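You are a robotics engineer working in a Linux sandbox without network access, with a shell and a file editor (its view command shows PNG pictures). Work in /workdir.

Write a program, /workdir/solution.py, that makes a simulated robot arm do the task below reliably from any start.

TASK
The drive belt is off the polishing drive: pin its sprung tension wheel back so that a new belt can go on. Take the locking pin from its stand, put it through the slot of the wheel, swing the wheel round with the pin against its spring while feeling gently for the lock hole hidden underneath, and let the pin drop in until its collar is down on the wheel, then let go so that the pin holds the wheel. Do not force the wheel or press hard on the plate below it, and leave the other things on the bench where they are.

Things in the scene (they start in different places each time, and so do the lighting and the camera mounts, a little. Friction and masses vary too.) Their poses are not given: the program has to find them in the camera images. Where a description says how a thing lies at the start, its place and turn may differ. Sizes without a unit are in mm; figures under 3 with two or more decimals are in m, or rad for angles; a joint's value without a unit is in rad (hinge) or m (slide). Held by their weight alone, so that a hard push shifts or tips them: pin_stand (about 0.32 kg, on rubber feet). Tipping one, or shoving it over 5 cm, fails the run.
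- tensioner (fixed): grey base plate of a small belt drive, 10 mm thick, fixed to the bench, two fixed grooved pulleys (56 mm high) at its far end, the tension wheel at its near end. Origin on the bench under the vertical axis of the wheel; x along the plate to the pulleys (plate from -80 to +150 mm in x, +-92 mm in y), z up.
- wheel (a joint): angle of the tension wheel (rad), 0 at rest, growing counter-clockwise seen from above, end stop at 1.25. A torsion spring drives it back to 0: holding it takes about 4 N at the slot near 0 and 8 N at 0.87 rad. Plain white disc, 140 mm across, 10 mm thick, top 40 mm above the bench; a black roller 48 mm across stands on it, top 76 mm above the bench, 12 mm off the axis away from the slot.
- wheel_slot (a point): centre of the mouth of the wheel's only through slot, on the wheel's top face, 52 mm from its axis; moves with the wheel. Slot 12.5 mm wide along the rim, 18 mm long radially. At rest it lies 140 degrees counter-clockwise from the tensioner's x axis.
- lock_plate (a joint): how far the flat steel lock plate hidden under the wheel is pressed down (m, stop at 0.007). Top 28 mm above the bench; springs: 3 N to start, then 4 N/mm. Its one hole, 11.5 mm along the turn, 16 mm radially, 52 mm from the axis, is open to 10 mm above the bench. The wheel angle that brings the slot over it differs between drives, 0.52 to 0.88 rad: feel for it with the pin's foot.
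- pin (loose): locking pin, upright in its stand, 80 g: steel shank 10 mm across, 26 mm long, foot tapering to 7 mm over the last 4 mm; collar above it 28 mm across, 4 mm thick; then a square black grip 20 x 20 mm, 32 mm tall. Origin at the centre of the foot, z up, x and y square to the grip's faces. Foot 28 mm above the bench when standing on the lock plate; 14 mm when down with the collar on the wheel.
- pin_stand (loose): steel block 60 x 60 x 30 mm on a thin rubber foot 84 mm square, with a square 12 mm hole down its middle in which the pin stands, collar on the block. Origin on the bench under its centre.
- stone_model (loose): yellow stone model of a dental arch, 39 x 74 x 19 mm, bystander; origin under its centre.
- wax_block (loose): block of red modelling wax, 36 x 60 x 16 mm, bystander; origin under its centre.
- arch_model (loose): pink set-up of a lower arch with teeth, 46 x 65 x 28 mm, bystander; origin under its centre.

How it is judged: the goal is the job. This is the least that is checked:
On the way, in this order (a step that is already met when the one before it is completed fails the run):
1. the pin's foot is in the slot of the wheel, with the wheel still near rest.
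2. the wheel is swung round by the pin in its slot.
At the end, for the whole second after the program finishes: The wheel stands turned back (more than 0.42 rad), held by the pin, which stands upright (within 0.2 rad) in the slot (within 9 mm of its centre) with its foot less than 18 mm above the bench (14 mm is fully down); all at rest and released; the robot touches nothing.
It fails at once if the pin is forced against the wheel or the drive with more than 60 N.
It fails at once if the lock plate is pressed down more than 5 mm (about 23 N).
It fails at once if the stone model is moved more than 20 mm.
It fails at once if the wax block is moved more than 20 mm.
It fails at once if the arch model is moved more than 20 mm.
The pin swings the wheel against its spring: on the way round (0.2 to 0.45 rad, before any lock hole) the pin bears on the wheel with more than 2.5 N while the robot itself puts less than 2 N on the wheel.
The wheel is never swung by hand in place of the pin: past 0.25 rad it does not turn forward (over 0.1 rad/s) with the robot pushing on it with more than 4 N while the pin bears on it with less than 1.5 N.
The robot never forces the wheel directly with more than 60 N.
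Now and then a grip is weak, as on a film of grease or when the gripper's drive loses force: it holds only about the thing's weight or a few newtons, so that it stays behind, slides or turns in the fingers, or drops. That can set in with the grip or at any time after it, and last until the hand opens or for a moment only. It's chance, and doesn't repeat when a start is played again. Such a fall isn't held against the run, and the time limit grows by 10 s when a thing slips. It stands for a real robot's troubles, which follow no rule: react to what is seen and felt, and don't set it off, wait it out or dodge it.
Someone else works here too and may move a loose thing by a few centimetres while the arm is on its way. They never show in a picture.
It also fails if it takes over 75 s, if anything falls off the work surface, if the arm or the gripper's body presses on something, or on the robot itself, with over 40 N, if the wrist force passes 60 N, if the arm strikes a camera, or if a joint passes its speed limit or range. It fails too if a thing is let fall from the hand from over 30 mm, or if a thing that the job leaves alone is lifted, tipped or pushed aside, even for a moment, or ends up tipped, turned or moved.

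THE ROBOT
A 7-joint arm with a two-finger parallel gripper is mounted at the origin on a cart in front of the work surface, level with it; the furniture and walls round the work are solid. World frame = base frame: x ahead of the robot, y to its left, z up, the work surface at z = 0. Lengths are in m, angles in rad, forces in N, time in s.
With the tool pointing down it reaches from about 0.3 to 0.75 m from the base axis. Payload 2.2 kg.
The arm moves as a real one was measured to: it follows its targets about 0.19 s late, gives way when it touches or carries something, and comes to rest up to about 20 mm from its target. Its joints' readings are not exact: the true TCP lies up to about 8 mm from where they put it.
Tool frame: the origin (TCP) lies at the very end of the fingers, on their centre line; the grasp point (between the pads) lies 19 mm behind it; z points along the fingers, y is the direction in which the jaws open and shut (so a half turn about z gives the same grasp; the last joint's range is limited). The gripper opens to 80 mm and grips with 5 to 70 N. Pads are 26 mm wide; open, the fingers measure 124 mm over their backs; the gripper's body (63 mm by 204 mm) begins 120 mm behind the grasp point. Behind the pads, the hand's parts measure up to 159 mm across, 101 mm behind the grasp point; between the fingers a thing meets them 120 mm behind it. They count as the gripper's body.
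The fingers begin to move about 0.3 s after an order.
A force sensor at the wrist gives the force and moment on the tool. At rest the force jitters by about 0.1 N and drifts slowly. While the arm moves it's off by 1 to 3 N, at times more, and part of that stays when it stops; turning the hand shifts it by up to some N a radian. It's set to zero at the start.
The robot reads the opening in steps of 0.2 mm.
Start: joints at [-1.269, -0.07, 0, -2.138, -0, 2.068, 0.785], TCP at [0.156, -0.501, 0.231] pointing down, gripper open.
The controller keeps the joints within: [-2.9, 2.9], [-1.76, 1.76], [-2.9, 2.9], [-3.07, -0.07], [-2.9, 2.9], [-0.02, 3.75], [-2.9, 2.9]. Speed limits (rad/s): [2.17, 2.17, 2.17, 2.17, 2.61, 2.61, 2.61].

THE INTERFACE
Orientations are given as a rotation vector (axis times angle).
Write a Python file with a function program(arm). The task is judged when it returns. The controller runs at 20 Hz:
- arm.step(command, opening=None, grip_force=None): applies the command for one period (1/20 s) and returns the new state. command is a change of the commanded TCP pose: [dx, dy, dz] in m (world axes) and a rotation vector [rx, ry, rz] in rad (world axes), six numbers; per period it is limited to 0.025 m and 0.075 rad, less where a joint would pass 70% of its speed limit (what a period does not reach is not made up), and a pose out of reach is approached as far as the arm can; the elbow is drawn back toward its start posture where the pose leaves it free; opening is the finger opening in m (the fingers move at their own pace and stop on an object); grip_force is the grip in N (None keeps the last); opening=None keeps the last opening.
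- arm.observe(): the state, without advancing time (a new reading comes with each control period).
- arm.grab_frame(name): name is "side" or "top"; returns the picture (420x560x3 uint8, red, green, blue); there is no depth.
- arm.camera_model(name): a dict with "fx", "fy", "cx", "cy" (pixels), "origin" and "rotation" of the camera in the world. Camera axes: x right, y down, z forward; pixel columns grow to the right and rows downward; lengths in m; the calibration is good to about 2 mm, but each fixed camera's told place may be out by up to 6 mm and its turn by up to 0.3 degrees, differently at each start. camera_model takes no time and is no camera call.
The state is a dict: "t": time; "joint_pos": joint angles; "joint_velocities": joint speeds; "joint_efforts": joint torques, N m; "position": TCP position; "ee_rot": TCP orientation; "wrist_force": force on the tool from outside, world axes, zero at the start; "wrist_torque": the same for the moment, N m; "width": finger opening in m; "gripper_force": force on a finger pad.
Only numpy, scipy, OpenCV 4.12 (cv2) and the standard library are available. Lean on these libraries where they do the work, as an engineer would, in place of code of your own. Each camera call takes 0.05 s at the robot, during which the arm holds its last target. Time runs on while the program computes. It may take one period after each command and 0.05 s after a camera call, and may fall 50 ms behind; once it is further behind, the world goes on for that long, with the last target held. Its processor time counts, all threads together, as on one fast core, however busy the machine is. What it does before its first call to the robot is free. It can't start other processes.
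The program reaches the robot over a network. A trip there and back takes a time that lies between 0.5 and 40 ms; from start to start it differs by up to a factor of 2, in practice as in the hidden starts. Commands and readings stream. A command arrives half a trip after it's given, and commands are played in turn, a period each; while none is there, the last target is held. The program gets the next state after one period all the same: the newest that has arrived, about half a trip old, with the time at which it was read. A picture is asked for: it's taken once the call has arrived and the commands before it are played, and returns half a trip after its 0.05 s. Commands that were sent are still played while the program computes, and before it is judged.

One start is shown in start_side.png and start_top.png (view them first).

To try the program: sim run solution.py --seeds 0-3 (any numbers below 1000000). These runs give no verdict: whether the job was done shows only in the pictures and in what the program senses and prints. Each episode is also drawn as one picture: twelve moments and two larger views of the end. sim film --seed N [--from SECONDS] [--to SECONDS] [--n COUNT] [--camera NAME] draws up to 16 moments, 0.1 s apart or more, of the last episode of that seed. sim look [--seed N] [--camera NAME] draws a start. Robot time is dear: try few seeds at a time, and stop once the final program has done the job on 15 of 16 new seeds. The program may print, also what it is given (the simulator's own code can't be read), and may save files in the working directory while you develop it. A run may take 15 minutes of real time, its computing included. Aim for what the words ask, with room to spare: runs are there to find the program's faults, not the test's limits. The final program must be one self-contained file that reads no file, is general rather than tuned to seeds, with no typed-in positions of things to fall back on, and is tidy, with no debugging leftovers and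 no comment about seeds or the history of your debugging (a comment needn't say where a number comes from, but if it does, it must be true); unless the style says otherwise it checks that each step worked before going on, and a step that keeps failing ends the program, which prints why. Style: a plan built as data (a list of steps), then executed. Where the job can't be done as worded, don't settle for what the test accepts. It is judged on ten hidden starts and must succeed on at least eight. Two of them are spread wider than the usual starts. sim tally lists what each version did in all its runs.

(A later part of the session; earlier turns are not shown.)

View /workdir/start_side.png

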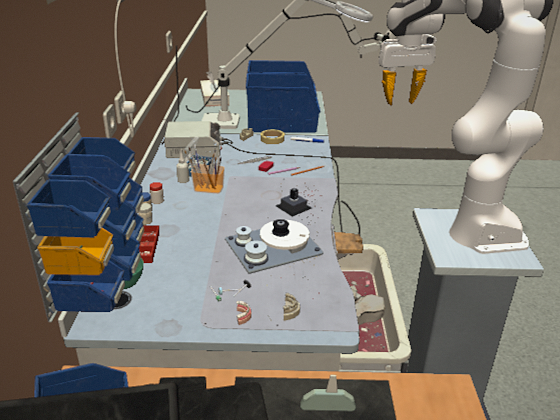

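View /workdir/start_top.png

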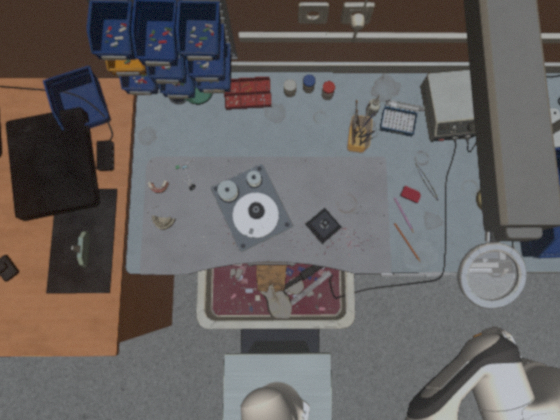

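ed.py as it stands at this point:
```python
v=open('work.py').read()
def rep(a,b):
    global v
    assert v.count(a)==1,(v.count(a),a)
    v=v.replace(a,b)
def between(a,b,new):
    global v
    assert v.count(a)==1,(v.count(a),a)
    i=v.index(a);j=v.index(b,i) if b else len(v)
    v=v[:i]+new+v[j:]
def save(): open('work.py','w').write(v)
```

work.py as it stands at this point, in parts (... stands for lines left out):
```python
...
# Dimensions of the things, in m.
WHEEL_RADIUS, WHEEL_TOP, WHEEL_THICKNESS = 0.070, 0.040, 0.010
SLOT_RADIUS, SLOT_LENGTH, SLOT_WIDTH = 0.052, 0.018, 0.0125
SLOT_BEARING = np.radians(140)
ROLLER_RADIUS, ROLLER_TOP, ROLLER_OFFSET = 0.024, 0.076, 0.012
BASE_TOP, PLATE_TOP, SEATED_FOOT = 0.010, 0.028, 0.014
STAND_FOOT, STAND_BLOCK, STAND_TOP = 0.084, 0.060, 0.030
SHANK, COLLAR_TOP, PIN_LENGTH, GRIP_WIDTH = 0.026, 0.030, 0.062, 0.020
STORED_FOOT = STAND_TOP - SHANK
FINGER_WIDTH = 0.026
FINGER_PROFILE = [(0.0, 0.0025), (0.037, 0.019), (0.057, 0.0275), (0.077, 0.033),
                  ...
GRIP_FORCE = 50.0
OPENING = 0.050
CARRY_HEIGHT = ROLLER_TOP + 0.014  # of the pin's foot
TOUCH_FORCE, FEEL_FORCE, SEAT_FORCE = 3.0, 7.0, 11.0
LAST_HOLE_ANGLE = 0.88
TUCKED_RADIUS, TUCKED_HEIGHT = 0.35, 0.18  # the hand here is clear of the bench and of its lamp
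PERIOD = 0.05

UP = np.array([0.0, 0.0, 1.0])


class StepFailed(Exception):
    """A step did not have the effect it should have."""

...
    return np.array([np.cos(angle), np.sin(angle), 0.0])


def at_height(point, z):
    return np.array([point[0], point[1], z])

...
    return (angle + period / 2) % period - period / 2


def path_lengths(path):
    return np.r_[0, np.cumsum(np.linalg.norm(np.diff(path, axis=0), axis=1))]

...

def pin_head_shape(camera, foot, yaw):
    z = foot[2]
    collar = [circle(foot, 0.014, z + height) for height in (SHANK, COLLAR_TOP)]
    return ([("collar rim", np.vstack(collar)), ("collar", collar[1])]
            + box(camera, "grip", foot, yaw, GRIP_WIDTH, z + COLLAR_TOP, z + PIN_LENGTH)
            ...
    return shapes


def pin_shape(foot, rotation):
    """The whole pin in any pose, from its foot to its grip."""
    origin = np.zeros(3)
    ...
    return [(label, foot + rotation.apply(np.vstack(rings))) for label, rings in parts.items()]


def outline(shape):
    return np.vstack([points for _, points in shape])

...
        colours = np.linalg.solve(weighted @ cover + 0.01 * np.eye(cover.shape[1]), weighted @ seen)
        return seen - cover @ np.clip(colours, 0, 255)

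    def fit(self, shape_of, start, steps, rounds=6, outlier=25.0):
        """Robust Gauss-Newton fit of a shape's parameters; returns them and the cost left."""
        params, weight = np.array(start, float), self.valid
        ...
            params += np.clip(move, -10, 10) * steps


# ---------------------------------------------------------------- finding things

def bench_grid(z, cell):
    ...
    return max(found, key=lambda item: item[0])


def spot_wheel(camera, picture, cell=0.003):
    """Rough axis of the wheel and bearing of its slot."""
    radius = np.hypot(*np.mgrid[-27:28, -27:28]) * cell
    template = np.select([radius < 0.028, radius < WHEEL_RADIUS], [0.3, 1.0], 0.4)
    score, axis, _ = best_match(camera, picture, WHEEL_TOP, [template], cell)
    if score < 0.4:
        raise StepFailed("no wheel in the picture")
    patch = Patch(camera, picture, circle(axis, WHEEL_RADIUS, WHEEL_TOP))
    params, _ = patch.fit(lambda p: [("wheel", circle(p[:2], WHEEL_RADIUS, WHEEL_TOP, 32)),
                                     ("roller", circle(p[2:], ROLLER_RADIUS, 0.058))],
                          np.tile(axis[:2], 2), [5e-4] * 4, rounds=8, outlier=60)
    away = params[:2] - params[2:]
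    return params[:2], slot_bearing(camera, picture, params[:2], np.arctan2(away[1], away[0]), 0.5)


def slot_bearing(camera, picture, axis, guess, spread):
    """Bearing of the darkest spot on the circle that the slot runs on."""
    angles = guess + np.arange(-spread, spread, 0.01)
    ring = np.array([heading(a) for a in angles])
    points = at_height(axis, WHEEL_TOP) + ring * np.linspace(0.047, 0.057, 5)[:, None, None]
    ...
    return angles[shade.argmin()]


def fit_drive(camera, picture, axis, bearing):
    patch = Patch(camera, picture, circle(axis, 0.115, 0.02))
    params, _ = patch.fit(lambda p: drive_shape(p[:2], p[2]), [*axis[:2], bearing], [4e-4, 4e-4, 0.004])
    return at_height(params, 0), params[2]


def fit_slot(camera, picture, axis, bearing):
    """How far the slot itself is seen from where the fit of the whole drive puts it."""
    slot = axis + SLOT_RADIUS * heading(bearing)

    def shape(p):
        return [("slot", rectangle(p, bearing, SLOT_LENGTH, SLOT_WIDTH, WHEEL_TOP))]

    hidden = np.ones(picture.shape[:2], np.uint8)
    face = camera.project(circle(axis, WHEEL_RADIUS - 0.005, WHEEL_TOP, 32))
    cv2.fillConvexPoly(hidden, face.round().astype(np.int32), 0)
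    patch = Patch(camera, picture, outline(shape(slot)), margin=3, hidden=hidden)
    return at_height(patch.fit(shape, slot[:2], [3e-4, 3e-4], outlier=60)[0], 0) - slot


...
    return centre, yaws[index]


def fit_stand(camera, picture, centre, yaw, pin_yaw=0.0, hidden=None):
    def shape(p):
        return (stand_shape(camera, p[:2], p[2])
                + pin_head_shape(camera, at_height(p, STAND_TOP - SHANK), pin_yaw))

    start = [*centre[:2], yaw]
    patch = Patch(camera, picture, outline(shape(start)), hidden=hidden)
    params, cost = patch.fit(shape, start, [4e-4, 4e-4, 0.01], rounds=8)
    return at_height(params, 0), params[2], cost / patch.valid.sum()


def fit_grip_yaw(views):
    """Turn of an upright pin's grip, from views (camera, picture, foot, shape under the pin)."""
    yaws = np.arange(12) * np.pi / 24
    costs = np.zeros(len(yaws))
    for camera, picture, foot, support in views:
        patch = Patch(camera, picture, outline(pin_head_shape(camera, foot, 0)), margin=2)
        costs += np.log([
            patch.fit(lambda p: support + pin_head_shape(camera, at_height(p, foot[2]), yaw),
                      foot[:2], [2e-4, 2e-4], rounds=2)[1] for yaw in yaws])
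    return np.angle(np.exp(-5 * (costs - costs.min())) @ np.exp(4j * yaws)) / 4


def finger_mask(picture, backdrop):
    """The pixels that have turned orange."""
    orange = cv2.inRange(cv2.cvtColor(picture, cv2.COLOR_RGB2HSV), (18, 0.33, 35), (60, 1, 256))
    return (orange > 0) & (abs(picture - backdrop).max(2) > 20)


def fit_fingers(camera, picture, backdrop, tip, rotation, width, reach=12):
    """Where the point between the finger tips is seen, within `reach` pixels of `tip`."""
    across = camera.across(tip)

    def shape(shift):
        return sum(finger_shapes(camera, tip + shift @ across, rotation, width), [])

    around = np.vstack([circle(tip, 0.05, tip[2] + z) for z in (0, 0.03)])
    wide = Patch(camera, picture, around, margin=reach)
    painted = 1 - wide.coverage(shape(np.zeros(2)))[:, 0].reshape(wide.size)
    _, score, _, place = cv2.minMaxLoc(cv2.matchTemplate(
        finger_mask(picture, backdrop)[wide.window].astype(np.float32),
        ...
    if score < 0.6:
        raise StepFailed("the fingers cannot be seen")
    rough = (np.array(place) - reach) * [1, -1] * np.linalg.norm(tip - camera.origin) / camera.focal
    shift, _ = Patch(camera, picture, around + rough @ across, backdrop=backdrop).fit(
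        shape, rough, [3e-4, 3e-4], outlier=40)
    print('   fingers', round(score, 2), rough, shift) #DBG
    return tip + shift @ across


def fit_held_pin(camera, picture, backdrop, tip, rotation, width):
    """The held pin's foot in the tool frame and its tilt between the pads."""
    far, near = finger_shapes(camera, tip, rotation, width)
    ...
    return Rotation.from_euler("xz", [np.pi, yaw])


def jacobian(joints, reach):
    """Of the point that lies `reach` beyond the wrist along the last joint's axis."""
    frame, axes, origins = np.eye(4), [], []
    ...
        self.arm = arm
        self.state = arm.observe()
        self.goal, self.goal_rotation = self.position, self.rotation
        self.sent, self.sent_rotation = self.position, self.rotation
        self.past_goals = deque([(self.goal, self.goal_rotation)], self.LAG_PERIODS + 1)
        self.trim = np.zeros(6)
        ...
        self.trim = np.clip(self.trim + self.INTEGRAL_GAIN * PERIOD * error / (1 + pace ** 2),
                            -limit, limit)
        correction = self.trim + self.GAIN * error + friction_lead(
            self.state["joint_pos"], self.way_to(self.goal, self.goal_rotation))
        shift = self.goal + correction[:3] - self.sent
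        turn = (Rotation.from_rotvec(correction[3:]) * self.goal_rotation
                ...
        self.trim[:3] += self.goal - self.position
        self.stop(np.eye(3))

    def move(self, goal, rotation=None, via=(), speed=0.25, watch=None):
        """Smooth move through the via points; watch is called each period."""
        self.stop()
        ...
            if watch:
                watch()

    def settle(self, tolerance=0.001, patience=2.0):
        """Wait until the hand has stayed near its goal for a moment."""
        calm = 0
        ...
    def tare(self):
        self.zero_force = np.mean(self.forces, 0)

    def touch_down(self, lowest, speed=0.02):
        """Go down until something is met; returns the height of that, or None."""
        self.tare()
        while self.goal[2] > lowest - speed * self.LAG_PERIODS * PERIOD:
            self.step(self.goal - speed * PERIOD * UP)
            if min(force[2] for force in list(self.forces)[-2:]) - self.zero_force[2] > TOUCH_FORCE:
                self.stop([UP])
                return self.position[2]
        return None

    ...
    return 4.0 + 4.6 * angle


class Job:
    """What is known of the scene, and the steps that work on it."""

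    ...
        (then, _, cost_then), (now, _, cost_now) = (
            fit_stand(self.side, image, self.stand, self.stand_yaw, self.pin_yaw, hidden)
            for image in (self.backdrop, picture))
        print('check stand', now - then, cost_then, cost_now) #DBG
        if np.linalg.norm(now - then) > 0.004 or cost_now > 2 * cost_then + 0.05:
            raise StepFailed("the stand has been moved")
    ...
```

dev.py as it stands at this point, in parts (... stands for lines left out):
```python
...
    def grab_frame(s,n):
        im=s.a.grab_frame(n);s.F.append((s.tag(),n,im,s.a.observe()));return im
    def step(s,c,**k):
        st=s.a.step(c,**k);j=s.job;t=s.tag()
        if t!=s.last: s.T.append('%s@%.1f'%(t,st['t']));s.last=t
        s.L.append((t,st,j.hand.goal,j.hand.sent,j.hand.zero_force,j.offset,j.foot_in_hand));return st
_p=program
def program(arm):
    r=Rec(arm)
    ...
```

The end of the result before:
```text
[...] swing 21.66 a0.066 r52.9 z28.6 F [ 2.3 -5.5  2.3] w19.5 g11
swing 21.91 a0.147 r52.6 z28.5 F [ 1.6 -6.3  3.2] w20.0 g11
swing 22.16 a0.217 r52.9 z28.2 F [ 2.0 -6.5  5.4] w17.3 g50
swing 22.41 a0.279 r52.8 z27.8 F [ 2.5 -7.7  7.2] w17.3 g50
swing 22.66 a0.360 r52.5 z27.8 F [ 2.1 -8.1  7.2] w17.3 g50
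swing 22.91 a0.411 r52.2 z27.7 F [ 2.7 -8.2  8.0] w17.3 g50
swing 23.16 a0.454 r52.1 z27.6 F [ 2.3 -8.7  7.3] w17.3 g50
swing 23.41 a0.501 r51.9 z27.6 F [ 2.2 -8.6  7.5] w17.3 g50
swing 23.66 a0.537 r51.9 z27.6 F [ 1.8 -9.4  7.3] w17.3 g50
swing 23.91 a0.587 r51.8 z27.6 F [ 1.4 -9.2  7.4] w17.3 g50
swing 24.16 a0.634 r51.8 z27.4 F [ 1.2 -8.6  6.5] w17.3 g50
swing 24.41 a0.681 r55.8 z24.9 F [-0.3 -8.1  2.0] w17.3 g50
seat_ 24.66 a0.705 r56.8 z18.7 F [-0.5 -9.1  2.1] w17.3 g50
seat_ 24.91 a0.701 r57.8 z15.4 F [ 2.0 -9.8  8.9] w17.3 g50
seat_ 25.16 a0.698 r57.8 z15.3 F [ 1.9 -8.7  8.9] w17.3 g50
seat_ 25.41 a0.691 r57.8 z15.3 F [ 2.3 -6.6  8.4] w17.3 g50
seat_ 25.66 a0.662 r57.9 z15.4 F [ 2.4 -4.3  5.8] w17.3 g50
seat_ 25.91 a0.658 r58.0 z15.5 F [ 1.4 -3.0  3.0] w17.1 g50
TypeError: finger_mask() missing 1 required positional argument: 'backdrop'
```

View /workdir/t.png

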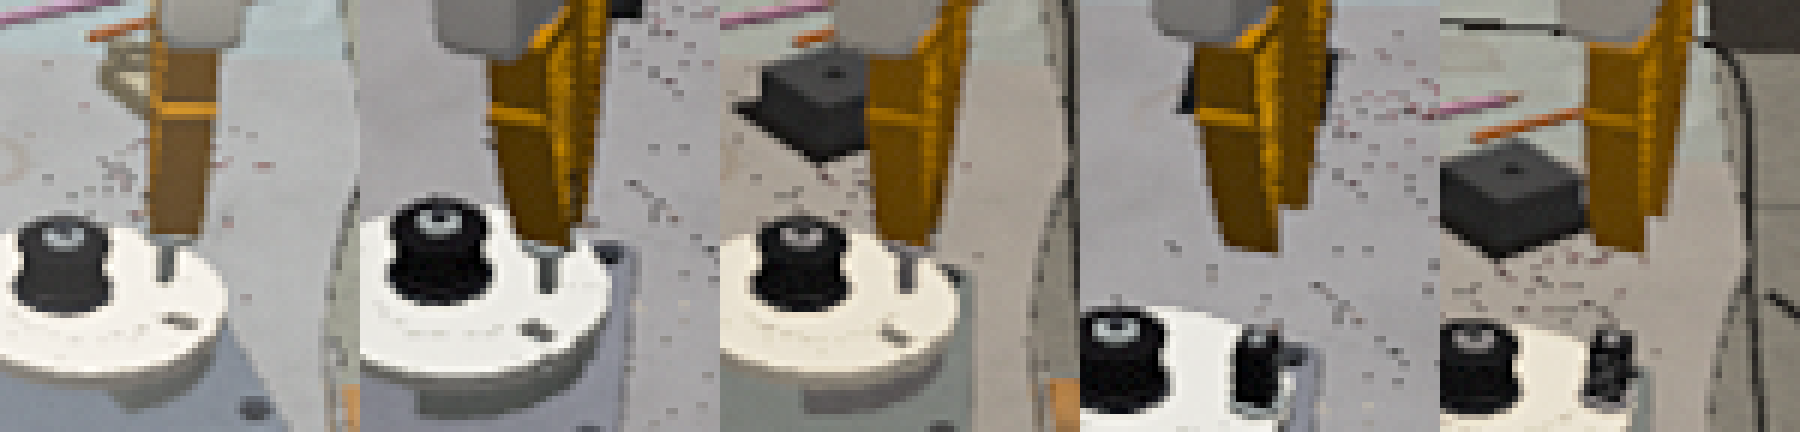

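```bash
cd /workdir; cp work.py work_v1.py; python3 - <<'E'
from ed import *
between("    def fit(self, shape_of","# ---------------------------------------------------------------- finding",'''
def fit(patches, shape_of, starts, steps=(), rounds=6, outlier=25.0):
    """Robust Gauss-Newton fit of shape_of(camera, parameters), from the best of the starts.

    Returns the parameters and the cost that is left, per pixel.
    """
    def compare(params, weights):
        return np.vstack([patch.residual(shape_of(patch.camera, params), part)
                          for patch, part in zip(patches, np.split(weights, ends))])

    def assess(params):
        weights = valid / (1 + (compare(params, valid) ** 2).mean(1) / outlier ** 2)
        residual = compare(params, weights)
        return valid @ np.log1p((residual ** 2).mean(1) / outlier ** 2) / valid.sum(), weights, residual

    valid = np.concatenate([patch.valid for patch in patches])
    ends = np.cumsum([len(patch.valid) for patch in patches])
    starts = np.array(starts, float)
    params = starts[0] if len(starts) == 1 else min(starts, key=lambda start: assess(start)[0])
    for _ in range(rounds):
        _, weights, residual = assess(params)
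        root = np.sqrt(weights)[:, None]
        slopes = [((compare(params + step, weights) - residual) * root).ravel()
                  for step in np.diag(steps)]
        move = np.linalg.lstsq(np.transpose(slopes), -(residual * root).ravel(), rcond=1e-3)[0]
        params = params + np.clip(move, -10, 10) * steps
    return params, assess(params)[0]


def misfit(patches, shape_of):
    """The cost of a shape as it is."""
    return fit(patches, lambda camera, _: shape_of(camera), [[]], rounds=0)[1]


''')
between("def pin_shape","def outline",'''def pin_shape(camera, foot, rotation):
    """The whole pin in any pose."""
    origin = np.zeros(3)
    from_above = rotation.apply(UP) @ (camera.origin - foot) > 0
    shank = ("shank", [circle(origin, 0.0035, 0), circle(origin, 0.005, 0.004),
                       circle(origin, 0.005, SHANK)])
    grip = ("grip", [rectangle(origin, 0, GRIP_WIDTH, GRIP_WIDTH, z) for z in (COLLAR_TOP, PIN_LENGTH)])
    rings = [circle(origin, COLLAR_RADIUS, z) for z in (SHANK, COLLAR_TOP)]
    collar = [("collar rim", rings), ("collar", rings[1:] if from_above else rings[:1])]
    parts = [shank, *collar, grip] if from_above else [grip, *collar, shank]
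    return [(label, foot + rotation.apply(np.vstack(points))) for label, points in parts]


''')
rep("circle(foot, 0.014, z + height)","circle(foot, COLLAR_RADIUS, z + height)")
rep("STORED_FOOT = ","COLLAR_RADIUS, GRIP_CENTRE = 0.014, (COLLAR_TOP + PIN_LENGTH) / 2\nLYING_LEAN, LYING_HEIGHT = np.radians(97), 0.012  # of a pin on its side, and of its grip's centre\nSTORED_FOOT = ")
rep('''def path_lengths''','''def leaning(yaw, lean):
    """Rotation of an upright thing that is turned to yaw and leans that way."""
    return Rotation.from_euler("yz", [lean, yaw])


def path_lengths''')
between("def spot_wheel","def slot_bearing",'''def spot_wheel(camera, picture, cell=0.003):
    """Rough axis of the wheel and bearing of its slot."""
    radius = np.hypot(*np.mgrid[-27:28, -27:28]) * cell
    template = np.select([radius < 0.028, radius < WHEEL_RADIUS], [0.3, 1.0], 0.4)
    score, axis, _ = best_match(camera, picture, WHEEL_TOP, [template], cell)
    if score < 0.4:
        raise StepFailed("no wheel in the picture")

    def shape(_, p):
        return [("wheel", circle(p[:2], WHEEL_RADIUS, WHEEL_TOP, 32)),
                ("roller", circle(p[2:], ROLLER_RADIUS, (WHEEL_TOP + ROLLER_TOP) / 2))]

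    patch = Patch(camera, picture, circle(axis, WHEEL_RADIUS, WHEEL_TOP))
    params, _ = fit([patch], shape, [np.tile(axis[:2], 2)], [5e-4] * 4, rounds=8, outlier=60)
    return params[:2], slot_bearing(camera, picture, params[:2], azimuth(params[:2] - params[2:]), 0.5)


''')
rep('''def at_height''','''def azimuth(vector):
    return np.arctan2(vector[1], vector[0])


def at_height''')
between("def fit_drive","def fit_slot",'''def fit_drive(camera, picture, axis, bearing):
    patch = Patch(camera, picture, circle(axis, 0.115, 0.02))
    starts = [(axis[0] + dx, axis[1] + dy, bearing)
              for dx in (-0.015, 0, 0.015) for dy in (-0.02, 0, 0.02)]
    params, _ = fit([patch], lambda _, p: drive_shape(p[:2], p[2]), starts, [4e-4, 4e-4, 0.004])
    return at_height(params, 0), params[2]


''')
rep('''    def shape(p):
        return [("slot"''','''    def shape(_, p):
        return [("slot"''')
rep("outline(shape(slot))","outline(shape(camera, slot))")
rep("patch.fit(shape, slot[:2], [3e-4","fit([patch], shape, [slot[:2]], [3e-4")
between("def fit_stand","def finger_mask",'''def fit_stand(camera, picture, centre, yaw, pin_yaw=0.0, hidden=None):
    """Place and turn of the stand with the pin in it, and the cost left."""
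    def shape(_, p):
        return (stand_shape(camera, p[:2], p[2])
                + pin_head_shape(camera, at_height(p, STORED_FOOT), pin_yaw))

    start = [*centre[:2], yaw]
    patch = Patch(camera, picture, outline(shape(camera, start)), hidden=hidden)
    params, cost = fit([patch], shape, [start], [4e-4, 4e-4, 0.01], rounds=8)
    return at_height(params, 0), params[2], cost


def fit_grip_yaw(views):
    """Turn of an upright pin's grip, from views (camera, picture, foot, shape under the pin)."""
    yaws = np.arange(12) * np.pi / 24
    costs = np.zeros(len(yaws))
    for camera, picture, foot, support in views:
        patch = Patch(camera, picture, outline(pin_head_shape(camera, foot, 0)), margin=2)
        costs += np.log([
            fit([patch], lambda _, p: support + pin_head_shape(camera, at_height(p, foot[2]), yaw),
                [foot[:2]], [2e-4, 2e-4], rounds=2)[1] for yaw in yaws])
    return np.angle(np.exp(-5 * (costs - costs.min())) @ np.exp(4j * yaws)) / 4


def pin_stands_at(camera, picture, foot, support, yaw):
    """Whether an upright pin there explains the picture clearly better than the bare support."""
    head = pin_head_shape(camera, foot, yaw)
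    patches = [Patch(camera, picture, outline(head), margin=2)]
    ratio = misfit(patches, lambda _: support + head) / misfit(patches, lambda _: support)
    print('   stands ratio', round(ratio, 2)) #DBG
    return ratio < 0.6


''')
rep('''    def shape(shift):
''','''    def shape(_, shift):
''')
rep("shape(np.zeros(2))","shape(camera, np.zeros(2))")
rep('''    shift, _ = Patch(camera, picture, around + rough @ across, backdrop=backdrop).fit(
        shape, rough, [3e-4, 3e-4], outlier=40)
    print('   fingers', round(score, 2), rough, shift) #DBG
''','''    close = Patch(camera, picture, around + rough @ across, backdrop=backdrop)
    shift, _ = fit([close], shape, [rough], [3e-4, 3e-4], outlier=40)
''')
between("def fit_held_pin","def jacobian",'''def fit_held_pin(camera, picture, backdrop, tip, rotation, width, hold):
    """How the pin sits in the fingers now, having been gripped as in `hold`."""
    far, near = finger_shapes(camera, tip, rotation, width)

    def turn(tilt):
        return Rotation.from_euler("xy", [np.pi, tilt])

    def foot(p):
        return hold.foot + [p[0], 0, p[1]] + SHANK * (turn(hold.tilt).apply(UP) - turn(p[2]).apply(UP))

    def shape(_, p):
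        return far + pin_shape(camera, tip + rotation.apply(foot(p)), rotation * turn(p[2])) + near

    around = np.vstack([circle(tip, 0.025, tip[2] + z) for z in (-0.055, 0.01)])
    patches = [Patch(camera, picture, around, backdrop=backdrop)]
    starts = [(aside, slid, hold.tilt + tilt) for aside in (-0.006, 0, 0.006)
              for slid in np.arange(-0.002, 0.025, 0.005) for tilt in (-0.3, 0, 0.3)]
    params, cost = fit(patches, shape, starts, [3e-4, 3e-4, 0.01], rounds=8)
    print('held', params, cost / misfit(patches, lambda _: far + near)) #DBG
    if cost > 0.9 * misfit(patches, lambda _: far + near):
        raise StepFailed("the pin cannot be seen in the fingers")
    return Hold(foot(params), params[2])


def without(camera, picture, shape):
    """The picture with a shape painted over from its surroundings."""
    mask = np.zeros(picture.shape[:2], np.uint8)
    cv2.fillConvexPoly(mask, cv2.convexHull(camera.project(outline(shape)).round().astype(np.int32)), 1)
    mask = cv2.dilate(mask, np.ones((3, 3)))
    return cv2.inpaint(picture.astype(np.uint8), mask, 2, cv2.INPAINT_NS).astype(np.float32)


def fit_stray_pin(views):
    """Grip centre, yaw and lean of a dropped pin, from views (camera, picture, bare picture)."""
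    changes = [cv2.blur(np.clip(abs(picture - bare).max(2) - 10, 0, 50), (5, 5))
               for _, picture, bare in views]
    grid = np.vstack([bench_grid(z, 0.004) for z in np.arange(0.01, 0.08, 0.008)])
    votes = np.prod([cv2.blur(camera.sample(change, grid), (5, 5))
                     for (camera, _, _), change in zip(views, changes)], 0)
    spot = grid[np.unravel_index(votes.argmax(), votes.shape)]

    def shape(camera, p):
        rotation = leaning(p[3], p[4])
        return pin_shape(camera, p[:3] - rotation.apply(GRIP_CENTRE * UP), rotation)

    around = np.vstack([circle(spot, 0.06, spot[2] + z) for z in (-0.015, 0.015)])
    patches = [Patch(camera, picture, around, 1, bare) for camera, picture, bare in views]
    steps = [3e-4] * 3 + [0.02] * 2
    tried = [fit(patches, shape, [(*spot, yaw, lean)], steps, rounds=4)[0]
             for lean, count in ((LYING_LEAN, 8), (0.3, 3))
             for yaw in np.linspace(0, 2 * np.pi, count, endpoint=False)]
    params, cost = fit(patches, shape, tried, steps)
    print('stray', spot, params, cost / misfit(patches, lambda _: [])) #DBG
    if cost > 0.8 * misfit(patches, lambda _: []):
        raise StepFailed("the pin is nowhere to be seen")
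    return params[:3], params[3], params[4]


# ---------------------------------------------------------------- the arm

def attitude(yaw, lean=0.0):
    """The hand's turn as (tilt about x, tilt about y, yaw); the yaw keeps count of half turns."""
    return at_height(lean * heading(yaw + np.pi / 2), yaw)


def rotation_of(turn):
    return Rotation.from_rotvec(at_height(turn, 0)) * Rotation.from_euler("xz", [np.pi, turn[2]])


''')
rep('''class StepFailed''','''Hold = namedtuple("Hold", "foot tilt")  # the pin's foot in the tool frame, its tilt between the pads
# Where the finger tips go, the hand's yaw and lean, the height of the surface under the
# fingers, and how the pin will then be held.
Grasp = namedtuple("Grasp", "tip yaw lean surface hold")


class StepFailed''')
rep("UP = np.array([0.0, 0.0, 1.0])\n\n\n","UP = np.array([0.0, 0.0, 1.0])\n\n")
rep('''        self.sent, self.sent_rotation = self.position''','''        self.attitude = attitude(azimuth(self.rotation.apply([1, 0, 0])))
        self.sent, self.sent_rotation = self.position''')
rep('''self.way_to(self.goal, self.goal_rotation))''','''self.way_to(self.goal, self.goal_rotation) - 0.6 * error)''')
between("    def move(self","    def settle",'''    def move(self, goal, turn=None, via=(), speed=0.25, watch=None):
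        """Smooth move through the via points to a place and an attitude; watch is called each period."""
        self.stop()
        path = np.array([self.goal, *via, goal])
        length = path_lengths(path)[-1]
        start = self.attitude
        change = np.zeros(3) if turn is None else turn - start
        seconds = max(1.5 * length / speed, 3.0 * np.sqrt(length), 1.4 * np.linalg.norm(change))
        for u in np.linspace(0, 1, int(seconds / PERIOD) + 2)[1:]:
            share = u * u * (3 - 2 * u)
            self.attitude = start + share * change
            self.step(along_path(path, share * length), rotation_of(self.attitude))
            if watch:
                watch()

''')
between("class Job:",None,'''def plan_grasp(centre, yaw, pin_lean, hand_lean, surface):
    """Grasp of the grip at `centre`, with the pads just clear of the collar and of the surface."""
    axis = leaning(yaw, pin_lean).apply(UP)
    foot = centre - GRIP_CENTRE * axis
    tilt = hand_lean - pin_lean
    tip = foot + axis * (GRIP_HEIGHT + (FINGER_WIDTH / 2 + 0.002) * abs(np.sin(tilt)))
    if abs(pin_lean) > FALLEN_LEAN:
        tip[2] = surface + corner_drop(hand_lean) + 0.002
    hold = Hold(rotation_of(attitude(yaw, hand_lean)).inv().apply(foot - tip), tilt)
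    return Grasp(tip, yaw, hand_lean, surface, hold)


def corner_drop(lean):
    """How far the low corner of a leaning finger's tip lies under its middle."""
    return FINGER_WIDTH / 2 * abs(np.sin(lean))


class Job:
    """What is known of the scene, and the steps that work on it."""

    def __init__(self, arm):
        self.arm, self.hand = arm, Hand(arm)
        self.top = Camera(arm.camera_model("top"), presmooth=0.3, blur=0.8)
        self.side = Camera(arm.camera_model("side"), presmooth=0.7, blur=0.6)
        self.backdrop = None  # side picture without the arm over the bench
        self.bare = None  # both pictures without the arm and without the pin
        self.axis = self.bearing = None  # of the wheel, and of its slot at rest
        self.stand = self.stand_yaw = None
        self.pin_in_stand = False
        self.grasp = self.hold = None
        self.offset = np.zeros(3)  # place in the pictures minus place by the joint readings
        self.stand_offset = np.zeros(3)  # the same, as it was at the stand
        self.sight = None  # the line of sight along which the offset is still open
        self.plate_level = PLATE_TOP  # height of the foot, as felt, on the lock plate
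        self.lock_angle = None

    # ---- helpers

    def picture(self, name, frames=2):
        return np.mean([self.arm.grab_frame(name) for _ in range(frames)], 0, dtype=np.float32)

    def sight_fingers(self):
        """Correct the offset by a side view of the fingers; returns the picture."""
        hand = self.hand
        picture = self.picture("side", 1)
        hand.step()
        expected = hand.position + self.offset
        seen = fit_fingers(self.side, picture, self.backdrop, expected, hand.rotation, hand.width)
        self.sight = (seen - self.side.origin) / (seen - self.side.origin)[2]
        self.offset = seen - hand.position + self.sight * (expected - seen)[2]
        print('offset', self.offset) #DBG
        return picture

    def correct_height(self, error):
        """Correct the offset by a touch, without contradicting the last view."""
        self.offset = self.offset + error * self.sight
        print('touch', error, self.offset) #DBG

    def foot(self):
        return self.hand.position + self.offset + self.hand.rotation.apply(self.hold.foot)

    def hand_for(self, foot, turn=None):
        """The hand position that puts the held pin's foot there."""
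        rotation = self.hand.goal_rotation if turn is None else rotation_of(turn)
        return foot - self.offset - rotation.apply(self.hold.foot)

    def slot(self, angle, z):
        return at_height(self.axis, z) + SLOT_RADIUS * heading(self.bearing + angle)

    def forward(self, angle):
        return heading(self.bearing + angle + np.pi / 2)

    def pin_angle(self):
        return wrap(azimuth(self.foot() - self.axis) - self.bearing)

    def work_yaw(self):
        """The jaws close along the turn, so that the wheel's spring bears on a pad."""
        return wrap(self.bearing + 0.45 - np.pi)

    def work_attitude(self):
        """The attitude at the wheel that holds the pin upright."""
        return attitude(self.work_yaw(), self.hold.tilt if abs(self.hold.tilt) > 0.06 else 0.0)

    def holding(self):
        return self.hand.opening == 0 and self.hand.width > GRIP_WIDTH - 0.008

    def grip_is_weak(self):
        return self.hand.state["gripper_force"] < 0.7 * GRIP_FORCE

    def check_held(self):
        if not self.holding():
            raise StepFailed("the pin is not in the fingers")

    def check_square(self):
        self.check_held()
        if self.hand.width > GRIP_WIDTH + 0.003:
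            raise StepFailed(f"the pin is askew (jaws at {self.hand.width * 1000:.0f} mm)")

    def check_stand(self, picture):
        hidden = cv2.dilate(finger_mask(picture, self.backdrop).astype(np.uint8), np.ones((5, 5)))
        (then, _, cost_then), (now, _, cost_now) = (
            fit_stand(self.side, image, self.stand, self.stand_yaw, self.grasp.yaw, hidden)
            for image in (self.backdrop, picture))
        print('check stand', now - then, cost_then, cost_now) #DBG
        if np.linalg.norm(now - then) > 0.004 or cost_now > 2 * cost_then + 0.05:
            raise StepFailed("the stand has been moved")

    def press(self, force):
        """This period's change of height toward pressing down with the force."""
        return np.clip(0.005 * (self.hand.force[2] - force), -0.03, 0.06) * PERIOD

    def comply(self, sideways, down):
        """One period of yielding toward a sideways load on the hand and a downward press."""
        hand = self.hand
        drift = np.clip(0.004 * (hand.force - sideways), -0.025, 0.025) * PERIOD
        hand.step(hand.goal + at_height(drift, self.press(down)), soft_axes=np.eye(3))

    # ---- steps

    def find_drive(self):
        top, side = self.picture("top"), self.picture("side")
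        self.axis, self.bearing = fit_drive(self.top, top, *spot_wheel(self.top, top))
        side_axis = self.axis
        for _ in range(2):
            side_axis, _ = fit_drive(self.side, side, side_axis, self.bearing)
        side_axis += np.clip(0.7 * fit_slot(self.side, side, side_axis, self.bearing), -0.002, 0.002)
        if np.linalg.norm(self.axis - side_axis) > 0.05:
            raise StepFailed("the cameras disagree about the wheel")
        self.side.origin += self.axis - side_axis  # makes the cameras agree at the slot
        print('drive', self.axis, self.bearing, side_axis - self.axis) #DBG

    def find_pin(self):
        """With the arm out of the way, find the pin and choose how to grasp it."""
        cameras, pictures = (self.top, self.side), (self.picture("top", 3), self.picture("side"))
        top, self.backdrop = pictures
        seen, self.stand_yaw, _ = fit_stand(self.top, top, *spot_stand(self.top, top))
        self.stand, _, _ = fit_stand(self.side, self.backdrop, seen, self.stand_yaw)
        views = [(camera, picture, at_height(place, STORED_FOOT), stand_shape(camera, place, self.stand_yaw))
                 for camera, picture, place in zip(cameras, pictures, (seen, self.stand))]
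        yaw = fit_grip_yaw(views) % (np.pi / 2) - np.pi / 2
        print('stand', seen, self.stand, yaw) #DBG
        standing = [pin_stands_at(*view, yaw) for view in views]
        # A pin that has not been handled yet needs only one witness.
        self.pin_in_stand = any(standing) if self.hold is None else all(standing)
        if self.pin_in_stand:
            self.bare = [without(camera, picture, pin_head_shape(camera, foot, yaw))
                         for camera, picture, foot, _ in views]
            self.grasp = plan_grasp(at_height(self.stand, STORED_FOOT + GRIP_CENTRE), yaw, 0, 0, STAND_TOP)
        elif self.bare is None:
            raise StepFailed("the pin is not in its stand")
        else:
            self.grasp = self.stray_grasp(*fit_stray_pin(list(zip(cameras, pictures, self.bare))))

    def stray_grasp(self, centre, yaw, lean):
        if abs(lean) < FALLEN_LEAN:  # left leaning in the slot or in the stand
            lean = np.arctan(np.tan(lean) * np.cos(yaw - self.work_yaw()))
            on_wheel = np.linalg.norm(at_height(centre, 0) - self.axis) < WHEEL_RADIUS + 0.03
            return plan_grasp(centre, self.work_yaw(), lean, lean, WHEEL_TOP if on_wheel else STAND_TOP)
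        yaw = azimuth(centre) + np.pi / 2 + wrap(yaw - azimuth(centre) - np.pi / 2)
        if yaw - azimuth(centre) > np.pi + 0.2:  # beyond the last joint's range
            yaw, lean = yaw - np.pi, -lean
        return plan_grasp(centre, yaw, lean, 0.0, centre[2] - LYING_HEIGHT)

    def reach_pin(self):
        hand, grasp = self.hand, self.grasp
        via = [at_height(TUCKED_RADIUS * heading(angle), TUCKED_HEIGHT) for angle in TUCKED_AZIMUTHS
               if azimuth(hand.position) < TUCKED_AZIMUTHS[0]]
        hand.opening = OPENING
        hand.move(grasp.tip + 0.055 * UP - self.offset, attitude(grasp.yaw, grasp.lean), via, speed=0.33)
        hand.settle(0.003, 1.0)
        picture = self.sight_fingers()
        if self.pin_in_stand:
            self.check_stand(picture)

    def straddle_pin(self):
        """Lower the open fingers round the grip until they touch, which tells their true height."""
        hand, grasp = self.hand, self.grasp
        expected = grasp.surface + corner_drop(grasp.lean)
        hand.move(grasp.tip + 0.04 * UP - self.offset)
        hand.settle(0.003, 1.0)
        height = hand.touch_down(expected - 0.014 - self.offset[2], speed=0.028)
        if height is None or height + self.offset[2] > expected + 0.014:
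            raise StepFailed("the fingers did not come down beside the pin")
        self.correct_height(expected - height - self.offset[2])
        hand.move(grasp.tip - self.offset, via=[hand.goal + 0.002 * UP], speed=0.03)
        hand.settle(0.0012, 1.5)
        if self.pin_in_stand:
            self.check_stand(self.picture("side", 1))
            self.stand_offset = self.offset

    def grip_pin(self):
        self.hand.set_jaws(0.0)
        self.hold = self.grasp.hold
        print('grip', self.hand.width, self.hand.state['gripper_force'], self.hand.force) #DBG
        self.check_square()

    def start_lift(self):
        """The first part of the lift, from which the pin can simply be set down again."""
        self.hand.move(self.hand.goal + 0.016 * UP, speed=0.05)
        if self.grip_is_weak():
            raise StepFailed("the grip has gone weak")

    def lift_pin(self):
        hand = self.hand
        hand.move(hand.goal + 0.016 * UP, speed=0.06, watch=self.check_held)
        hand.move(at_height(hand.goal, CARRY_HEIGHT + np.linalg.norm(self.hold.foot)), watch=self.check_held)

    def lay_out_fallen_pin(self):
        """A pin picked up lying goes on the stand, grip toward the robot, for a slanted grasp.

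        From that grasp, half a turn of the wrist brings it upright.
        """
        if abs(self.hold.tilt) < FALLEN_LEAN:
            return None
        hand = self.hand
        yaw = azimuth(self.stand) + np.pi
        centre = at_height(self.stand, STAND_TOP + LYING_HEIGHT)
        self.offset = self.stand_offset
        above = centre + 0.012 * UP - self.offset
        hand.move(above, attitude(yaw if self.hold.tilt < 0 else yaw - np.pi),
                  [at_height(above, hand.goal[2])], watch=self.check_held)
        hand.settle(0.002, 1.0)
        if hand.touch_down(STAND_TOP - 0.012) is None:
            raise StepFailed("the pin did not come down on the stand")
        along = GRIP_CENTRE * leaning(yaw, LYING_LEAN).apply(UP)
        self.grasp = plan_grasp(at_height(self.foot() + along, centre[2]), yaw, LYING_LEAN, SLANT, STAND_TOP)
        hand.set_jaws(OPENING)
        hand.move(hand.goal + 0.045 * UP)
        return Job.reach_pin

    def carry_pin(self):
        hand, turn = self.hand, self.work_attitude()
        above = self.hand_for(self.slot(0, WHEEL_TOP + 0.024), turn)
        hand.move(at_height(above, max(above[2], hand.goal[2])), turn, watch=self.check_held)
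        hand.move(above, watch=self.check_held, speed=0.06)
        hand.settle(0.002, 1.0)

    def sight_pin(self):
        """See how the pin sits in the fingers, and set it upright if it has turned."""
        hand = self.hand
        for _ in range(3):
            self.check_held()
            picture, before = self.sight_fingers(), self.hold
            self.hold = fit_held_pin(self.side, picture, self.backdrop, hand.position + self.offset,
                                     hand.rotation, hand.width, before)
            if abs(self.hold.tilt - before.tilt) < 0.15:
                return
            self.carry_pin()
        raise StepFailed("the pin keeps turning in the fingers")

    def enter_slot(self):
        hand, turn = self.hand, self.work_attitude()
        hand.move(self.hand_for(self.slot(0, WHEEL_TOP + 0.014), turn), turn)
        hand.settle(0.002, 1.0)
        # A pin that has slid down in the fingers may be pushed back up before it is felt.
        slack = max(0.0, np.linalg.norm(self.hold.foot) - COLLAR_TOP)
        lowest = self.hand_for(self.slot(0, PLATE_TOP - 0.008 - slack))[2]
        touched = hand.touch_down(lowest, speed=0.015, watch=self.check_held)
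        print('probe', self.foot() - self.slot(0, 0), hand.force) #DBG
        if touched is None:
            raise StepFailed("the pin met neither the wheel nor the lock plate")
        if self.foot()[2] > (WHEEL_TOP + PLATE_TOP) / 2:
            self.correct_height(np.clip(WHEEL_TOP - self.foot()[2], -0.002, 0.002))
            self.slide_into_slot()
        self.plate_level = self.foot()[2]

    def slide_into_slot(self):
        """Rub the foot lightly to and fro over the wheel until it sinks, then follow it down."""
        hand = self.hand
        corners = 0.001 * np.array([(0, 0), (0, -6), (0, 7), (6, 7), (6, -9), (-6, -9), (-6, 9)])
        path = self.slot(0, 0) + corners @ [heading(self.bearing), self.forward(0)]
        for point in along_path(path, np.arange(0, path_lengths(path)[-1], 0.009 * PERIOD)):
            hand.step(at_height(self.hand_for(point), hand.goal[2] + self.press(RUB_FORCE)), soft_axes=[UP])
            self.check_held()
            if self.foot()[2] < WHEEL_TOP - 0.003 or np.linalg.norm(hand.force[:2]) > 10:
                break
        for _ in range(round(2.5 / PERIOD)):
            self.comply(np.zeros(3), RUB_FORCE)
            if self.foot()[2] < PLATE_TOP + 0.004 and hand.force[2] > RUB_FORCE - 1:
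                print('slid in', self.foot() - self.slot(0, 0)) #DBG
                hand.stop([UP])
                hand.hold_here()
                return
        raise StepFailed("the pin does not find the slot")

    def swing_wheel(self):
        """Take the wheel round with the foot resting on the lock plate, until the foot sinks."""
        hand = self.hand
        angle, speed = self.pin_angle(), 0.0
        levels = deque(maxlen=round(1.5 / PERIOD))
        for _ in range(round(12 / PERIOD)):
            resistance = -hand.force @ self.forward(angle)
            blocked = resistance > spring_force(angle) + 10
            speed = min(speed + 0.002, 0.014 if angle < FIRST_HOLE_ANGLE - 0.1 else 0.007)
            angle += (-0.3 if blocked else 1) * speed * PERIOD / SLOT_RADIUS
            height = hand.goal[2] + self.press(TOUCH_FORCE if angle < 0.2 else FEEL_FORCE)
            hand.step(at_height(self.hand_for(self.slot(angle, 0)), height), soft_axes=[UP])
            self.check_square()
            levels.append(self.foot()[2])
            if self.pin_angle() < FIRST_HOLE_ANGLE - 0.17:
                self.plate_level = levels.pop()
                if self.pin_angle() > 0.25 and resistance < 2.5:
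                    raise StepFailed("the wheel is not coming round with the pin")
            elif levels[-1] < levels[0] - 0.0035:
                self.plate_level = levels[0]
                return
            if angle > LAST_HOLE_ANGLE + 0.2:
                break
        raise StepFailed("the lock hole was not felt")

    def seat_pin(self):
        """Press the pin home while the hand bears the spring's load."""
        hand, angle = self.hand, self.pin_angle()
        depths = deque(maxlen=8)
        for _ in range(round(4 / PERIOD)):
            self.comply(-spring_force(angle) * self.forward(angle), SEAT_FORCE)
            depths.append(self.plate_level - self.foot()[2])
            down = depths[0] > PLATE_TOP - SEATED_FOOT - 0.004
            if down and np.ptp(depths) < 0.0004 and hand.force[2] > SEAT_FORCE - 2:
                print('depth', depths[-1]) #DBG
                return
        raise StepFailed("the pin does not go fully down")

    def hand_over_load(self):
        """Yield to the spring: a locked wheel stays where it is and takes the load off the hand."""
        start = self.pin_angle()
        for _ in range(round(2.5 / PERIOD)):
            self.comply(np.zeros(3), TOUCH_FORCE)
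            self.lock_angle = self.pin_angle()
            if self.lock_angle < start - 0.2:
                raise StepFailed("the wheel is not locked")
            if np.linalg.norm(self.hand.force - TOUCH_FORCE * UP) < 2:
                break
        print('seated', start, self.lock_angle, self.foot(), self.hand.force) #DBG

    def let_go(self):
        hand = self.hand
        hand.opening = OPENING
        for _ in range(round(0.8 / PERIOD)):
            self.comply(np.zeros(3), 0.0)
        if hand.width < GRIP_WIDTH + 0.015:
            raise StepFailed("the fingers did not open")
        hand.hold_here()
        hand.move(hand.position + 0.09 * UP, speed=0.12)
        hand.settle(0.005, 1.0)

    def check_result(self):
        """The side view must show the pin upright in the turned wheel, collar down."""
        picture, yaw = self.picture("side"), self.work_yaw()
        foot = self.slot(self.lock_angle, SEATED_FOOT)
        drive, across = drive_shape(self.axis, self.bearing + self.lock_angle), self.side.across(foot)
        patch = Patch(self.side, picture, outline(pin_head_shape(self.side, foot, yaw)))
        shift, _ = fit([patch], lambda camera, p: drive + pin_head_shape(camera, foot + p @ across, yaw),
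                       [(aside, 0) for aside in (-0.005, 0, 0.005)], [3e-4, 3e-4])
        print('result', shift) #DBG
        seen = pin_stands_at(self.side, picture, foot + shift @ across, drive, yaw)
        if not seen or (abs(shift) > [0.012, 0.006]).any():
            raise StepFailed("the pin is not seen standing in the lock hole")

    # ---- recoveries

    def set_pin_down(self):
        self.hand.move(self.grasp.tip - self.offset, speed=0.04)
        self.hand.settle(0.002, 1.0)
        self.hand.set_jaws(OPENING - 0.01)

    def back_out(self):
        """Let the wheel take the pin back to rest, renew a weak grip, and lift the pin clear."""
        hand = self.hand
        for _ in range(round(6 / PERIOD)):
            if not self.holding() or self.pin_angle() < 0.05:
                break
            in_hole = self.foot()[2] < self.plate_level - 0.002
            self.comply(2 * self.forward(self.pin_angle()), -TOUCH_FORCE if in_hole else 1.0)
        hand.hold_here()
        if self.holding() and self.grip_is_weak() and self.foot()[2] < PLATE_TOP + 0.004:
            hand.set_jaws(GRIP_WIDTH + 0.01)
            hand.set_jaws(0.0)
        hand.move(hand.goal + 0.04 * UP, speed=0.06)

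    def stand_back(self):
        """Open the hand and take it out of the cameras' way."""
        hand = self.hand
        hand.stop()
        if self.holding():
            hand.touch_down(0.0, speed=0.03)
            hand.set_jaws(OPENING)
        hand.opening = OPENING
        hand.move(at_height(hand.goal, max(hand.goal[2], 0.11)))
        hand.move(at_height(TUCKED_RADIUS * heading(TUCKED_AZIMUTHS[1]), TUCKED_HEIGHT),
                  attitude(0.0), speed=0.33)
        hand.settle(0.01, 1.0)


# ---------------------------------------------------------------- the plan

# A step may be tried so many times. After a failure its recovery runs and the plan goes on at
# `resume`. A step that succeeds may return the step to go on at, if that is not the next one.
Step = namedtuple("Step", "action tries recovery resume")
PLAN = [
    Step(Job.find_drive, 3, None, Job.find_drive),
    Step(Job.find_pin, 3, None, Job.find_pin),
    Step(Job.reach_pin, 4, Job.stand_back, Job.find_pin),
    Step(Job.straddle_pin, 3, Job.stand_back, Job.find_pin),
    Step(Job.grip_pin, 3, Job.stand_back, Job.find_pin),
    Step(Job.start_lift, 4, Job.set_pin_down, Job.grip_pin),
    Step(Job.lift_pin, 3, Job.stand_back, Job.find_pin),
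    Step(Job.lay_out_fallen_pin, 2, Job.stand_back, Job.find_pin),
    Step(Job.carry_pin, 3, Job.stand_back, Job.find_pin),
    Step(Job.sight_pin, 3, None, Job.carry_pin),
    Step(Job.enter_slot, 3, Job.back_out, Job.carry_pin),
    Step(Job.swing_wheel, 3, Job.back_out, Job.carry_pin),
    Step(Job.seat_pin, 3, Job.back_out, Job.carry_pin),
    Step(Job.hand_over_load, 3, Job.back_out, Job.carry_pin),
    Step(Job.let_go, 3, None, Job.let_go),
    Step(Job.check_result, 2, None, Job.check_result),
]


def program(arm):
    job, failures, index = Job(arm), Counter(), 0
    arm.job = job #DBG
    actions = [step.action for step in PLAN]
    while index < len(PLAN):
        step = PLAN[index]
        try:
            following = step.action(job)
        except StepFailed as reason:
            failures[index] += 1
            print(f"{step.action.__name__} failed: {reason}")
            if step.recovery:
                step.recovery(job)
            if failures[index] >= step.tries:
                print(f"Giving up after {step.tries} tries.")
                return
            following = step.resume
        index = actions.index(following) if following else index + 1
    print(f"The wheel is pinned back at {job.lock_angle:.2f} rad.")
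''')
rep("TOUCH_FORCE, FEEL_FORCE, SEAT_FORCE = 3.0, 7.0, 11.0\nLAST_HOLE_ANGLE = 0.88\n","TOUCH_FORCE, RUB_FORCE, FEEL_FORCE, SEAT_FORCE = 3.0, 5.0, 7.0, 11.0\nFALLEN_LEAN = 1.05  # a pin that leans more than this counts as lying\nSLANT = 0.9  # lean of the hand for the grasp that sets a lying pin upright\n")
rep("SLOT_BEARING = np.radians(140)\n","SLOT_BEARING = np.radians(140)\nFIRST_HOLE_ANGLE, LAST_HOLE_ANGLE = 0.52, 0.88\n")
rep("TUCKED_RADIUS, TUCKED_HEIGHT = 0.35, 0.18  # the hand here is clear of the bench and of its lamp\n","# The arm swings round to the bench drawn in, clear of the lamp, and waits there to look.\nTUCKED_RADIUS, TUCKED_HEIGHT, TUCKED_AZIMUTHS = 0.35, 0.18, (-1.0, -0.4)\n")
rep("def touch_down(self, lowest, speed=0.02):","def touch_down(self, lowest, speed=0.02, watch=None):")
rep('''            self.step(self.goal - speed * PERIOD * UP)
''','''            self.step(self.goal - speed * PERIOD * UP)
            if watch:
                watch()
''')
save()
E
python3 - <<'E'
w=open('/workdir/wrap.txt').read()
w=w.replace("j.foot_in_hand","j.hold.foot if j.hold else None")
w=w.replace("st=s.a.step(c,**k);j=s.job;t=s.tag()","j=s.job;t=s.tag();s.n=s.n+1 if t==s.last else 0;fault(s,t,k);st=s.a.step(c,**k)")
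w=w.replace("_p=program","def fault(s,t,k): pass\n_p=program")
open('/workdir/wrap.txt','w').write(w)
E
cat > go.sh <<'E'
cat work.py wrap.txt $2 > dev.py; sim run dev.py --seeds $1 | sed 's/peaks (.*)://' | grep -v -e 'check stand' -e 'printed:'
E
cat > f_drop.txt <<'E'
def fault(s,t,k):
    if t=='carry_pin' and s.n==10 and not hasattr(s,'left'): s.left=8
    if getattr(s,'left',0)>0: s.left-=1;k['opening']=.032
E
sh go.sh 17-18; sh go.sh 19-20 f_drop.txt
```

```text
seed 17: ran (28.42 s, 0.69 s of it while the program computed)
   {'wrist_N': 13.17, 'joint_speed': 0.59}
    drive [ 0.6356 -0.0069  0.    ] 2.4425888116238705 [ 0.0049 -0.0157  0.    ]
    stand [ 0.5713 -0.2723  0.    ] [ 0.5709 -0.2755  0.    ] -0.3560197267065881
       stands ratio 0.12
       stands ratio 0.19
    offset [-0.0034  0.0039  0.    ]
    touch -0.0009641684222425791 [-0.0034  0.002  -0.001 ]
    grip 0.01776 49.95107799768448 [-0.5367 -0.8164 -0.1238]
    offset [-0.0074  0.0106 -0.001 ]
    held [ 0.0014 -0.0016 -0.023 ] 0.3808619182050775
    probe [ 0.0008 -0.0001  0.0282] [-0.8089  0.2263  3.2255]
    depth 0.012841639656626692
    seated 0.729132832150059 0.6914032989510326 [ 0.5789 -0.0065  0.0145] [0.2005 1.7787 3.1568]
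    result [0.0049 0.0012]
       stands ratio 0.17
    The wheel is pinned back at 0.69 rad.
    log 342163 reach_pin@1.0 straddle_pin@5.1 grip_pin@10.0 start_lift@10.9 lift_pin@11.4 carry_pin@12.5 sight_pin@15.6 enter_slot@15.8 swing_wheel@18.9 seat_pin@23.1 hand_over_load@24.0 let_go@24.9
    grip min 49.9 width 17.8..17.8 Fz swing 7.9
seed 18: ran (33.95 s, 0.84 s of it while the program computed)
   {'wrist_N': 13.61, 'joint_speed': 0.59}
    drive [0.6215 0.0901 0.    ] 2.0528855481761505 [-0.0002  0.0039  0.    ]
    stand [ 0.6247 -0.1638  0.    ] [ 0.6253 -0.1619  0.    ] -1.2642781003485295
       stands ratio 0.14
       stands ratio 0.18
    offset [0.0028 0.0155 0.    ]
    touch -0.0008846261830955035 [ 0.0029  0.0138 -0.0009]
    grip 0.017538 38.34475323557854 [-0.0887 -0.2387  0.1479]
    start_lift failed: the grip has gone weak
    grip 0.017094 49.99843329191208 [-0.6554 -0.1943  0.7877]
    offset [-0.      0.01   -0.0009]
    held [ 0.0002 -0.0001  0.0145] 0.2772379101355112
    probe [ 0.0015 -0.0002  0.0241] [-0.7838 -0.4999  4.6878]
    depth 0.014274538688578718
    seated 0.7620384389415054 0.7336496868272562 [0.5736 0.1079 0.0092] [1.2845 1.0343 4.0337]
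    result [ 0.0017 -0.0013]
       stands ratio 0.2
    The wheel is pinned back at 0.73 rad.
    log 316006 reach_pin@1.1 straddle_pin@5.6 grip_pin@10.9 start_lift@11.7 set_pin_down@12.2 grip_pin@14.0 start_lift@14.7 lift_pin@15.2 carry_pin@16.4 sight_pin@19.7 enter_slot@19.9 swing_wheel@23.5 seat_pin@28.1 hand_over_load@29.3 let_go@30.4
    grip min 15.8 width 17.1..19.8 Fz swing 7.8
seed 17 drawn, picture: /workdir/pics/film_31_17.png
seed 18 drawn, picture: /workdir/pics/film_31_18.png
2 run
seed 19: ran (50.53 s, 4.1 s of it while the program computed)
   {'wrist_N': 7.87, 'joint_speed': 0.71}
    drive [0.57   0.0054 0.    ] 2.2044989434097326 [ 0.006  -0.0036  0.    ]
    stand [ 0.5847 -0.2207  0.    ] [ 0.585  -0.2199  0.    ] -0.22787684577771072
       stands ratio 0.1
       stands ratio 0.2
    offset [0.0058 0.0134 0.    ]
    touch -0.0008252297553619156 [ 0.0058  0.0117 -0.0008]
    grip 0.017982 49.936860501766205 [-0.0005 -0.3004 -0.2475]
    carry_pin failed: the pin is not in the fingers
    stand [ 0.5834 -0.2183  0.    ] [ 0.5834 -0.2171  0.    ] -0.4445017944779508
       stands ratio 0.62
       stands ratio 3.61
    stray [ 0.508 -0.162  0.01 ] [ 0.5063 -0.1608  0.0111  2.6991  1.7545] 0.2562753424221386
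    offset [ 0.0042  0.0094 -0.0008]
    touch -0.00021440291970843683 [ 0.0041  0.009  -0.001 ]
    grip 0.01776 49.99145418405533 [-0.2386  0.0842  0.4378]
    offset [-0.001  -0.0005 -0.0008]
    straddle_pin failed: the fingers did not come down beside the pin
    stand [ 0.5833 -0.218   0.    ] [ 0.5834 -0.2172  0.    ] -0.5935985481586901
       stands ratio 0.83
       stands ratio 0.62
    stray [ 0.376 -0.33   0.074] [ 0.3732 -0.3288  0.0821  2.4908  1.258 ] 0.840164995116469
    find_pin failed: the pin is nowhere to be seen
    stand [ 0.5833 -0.2181  0.    ] [ 0.5834 -0.2172  0.    ] -0.5813504607027927
       stands ratio 0.84
       stands ratio 0.62
    stray [ 0.376 -0.326  0.074] [ 0.3742 -0.3281  0.0825  2.5517  1.3004] 0.8424405079274904
    find_pin failed: the pin is nowhere to be seen
    stand [ 0.5833 -0.218   0.    ] [ 0.5834 -0.2172  0.    ] -0.5716205760404189
       stands ratio 0.83
       stands ratio 0.62
    stray [ 0.376 -0.326  0.074] [ 0.3743 -0.3281  0.0824  2.5535  1.3054] 0.8426344748515258
    find_pin failed: the pin is nowhere to be seen
    Giving up after 3 tries.
    log 326519 reach_pin@1.0 straddle_pin@5.0 grip_pin@10.2 start_lift@11.1 lift_pin@11.6 carry_pin@12.7 stand_back@14.2 reach_pin@17.2 straddle_pin@21.3 grip_pin@25.4 start_lift@26.2 lift_pin@26.7 lay_out_fallen_pin@28.2 reach_pin@33.4 straddle_pin@35.8 stand_back@39.6
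    grip min 0.0 width 7.1..32.0 Fz swing 0.0
seed 20: stopped at 75.00 s: out of time (75.0 s, 1.51 s of it while the program computed)
   {'wrist_N': 13.2, 'joint_speed': 0.7}
    drive [0.6691 0.0381 0.    ] 3.080533178901943 [ 0.0102 -0.0019  0.    ]
    stand [ 0.5147 -0.136   0.    ] [ 0.5135 -0.1361  0.    ] -0.8325994767196996
       stands ratio 0.11
       stands ratio 0.2
    offset [-0.0013 -0.0041  0.    ]
    touch -0.00024620347144375596 [-0.0014 -0.0046 -0.0002]
    grip 0.01776 49.973826706409454 [ 0.177  -0.4453 -0.0845]
    carry_pin failed: the pin is not in the fingers
    stand [ 0.5144 -0.1352  0.    ] [ 0.5132 -0.1357  0.    ] -1.3759077671423379
       stands ratio 0.57
       stands ratio 2.83
    stray [ 0.584 -0.01   0.01 ] [ 0.5815 -0.0123  0.0119  0.5282  1.7766] 0.15304575773441553
    offset [-0.0029 -0.0025 -0.0002]
    touch -0.00021446672964902172 [-0.0029 -0.0028 -0.0005]
    grip 0.01776 49.53502178192139 [-0.2802  0.2522  0.4956]
    offset [-0.0018 -0.0083 -0.0002]
    touch 0.005894714031414186 [-0.0015  0.0026  0.0056]
    grip 0.017538 49.94086520261661 [-1.0776  0.3684  1.3441]
    offset [-0.0049  0.0094  0.0056]
    held [-0.0001 -0.0016 -0.4669] 0.826493233733482
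    offset [-0.0044  0.0053  0.0056]
    held [-0.005  -0.0077 -1.0707] 0.7189923897544158
    offset [-0.0029  0.0076  0.0056]
    held [ 0.0001 -0.0014 -1.1418] 0.49833625856506786
    probe [ 0.0116 -0.0034  0.0524] [-0.1981 -0.4969  3.501 ]
    touch -0.002 [-0.0028  0.0043  0.0036]
    enter_slot failed: the pin does not find the slot
    offset [-0.0041  0.0067  0.0036]
    held [-0.001   0.001  -1.1225] 0.631384049125717
    probe [ 0.0118 -0.0014  0.0492] [-0.6839 -0.4526  3.3032]
    touch -0.002 [-0.004   0.0034  0.0016]
    enter_slot failed: the pin does not find the slot
    offset [-0.0034  0.0041  0.0016]
    held [ 0.0005 -0.0011 -1.1364] 0.6389116628872991
seed 19 drawn, picture: /workdir/pics/film_33_19.png
seed 20 drawn, picture: /workdir/pics/film_33_20.png
2 run
```

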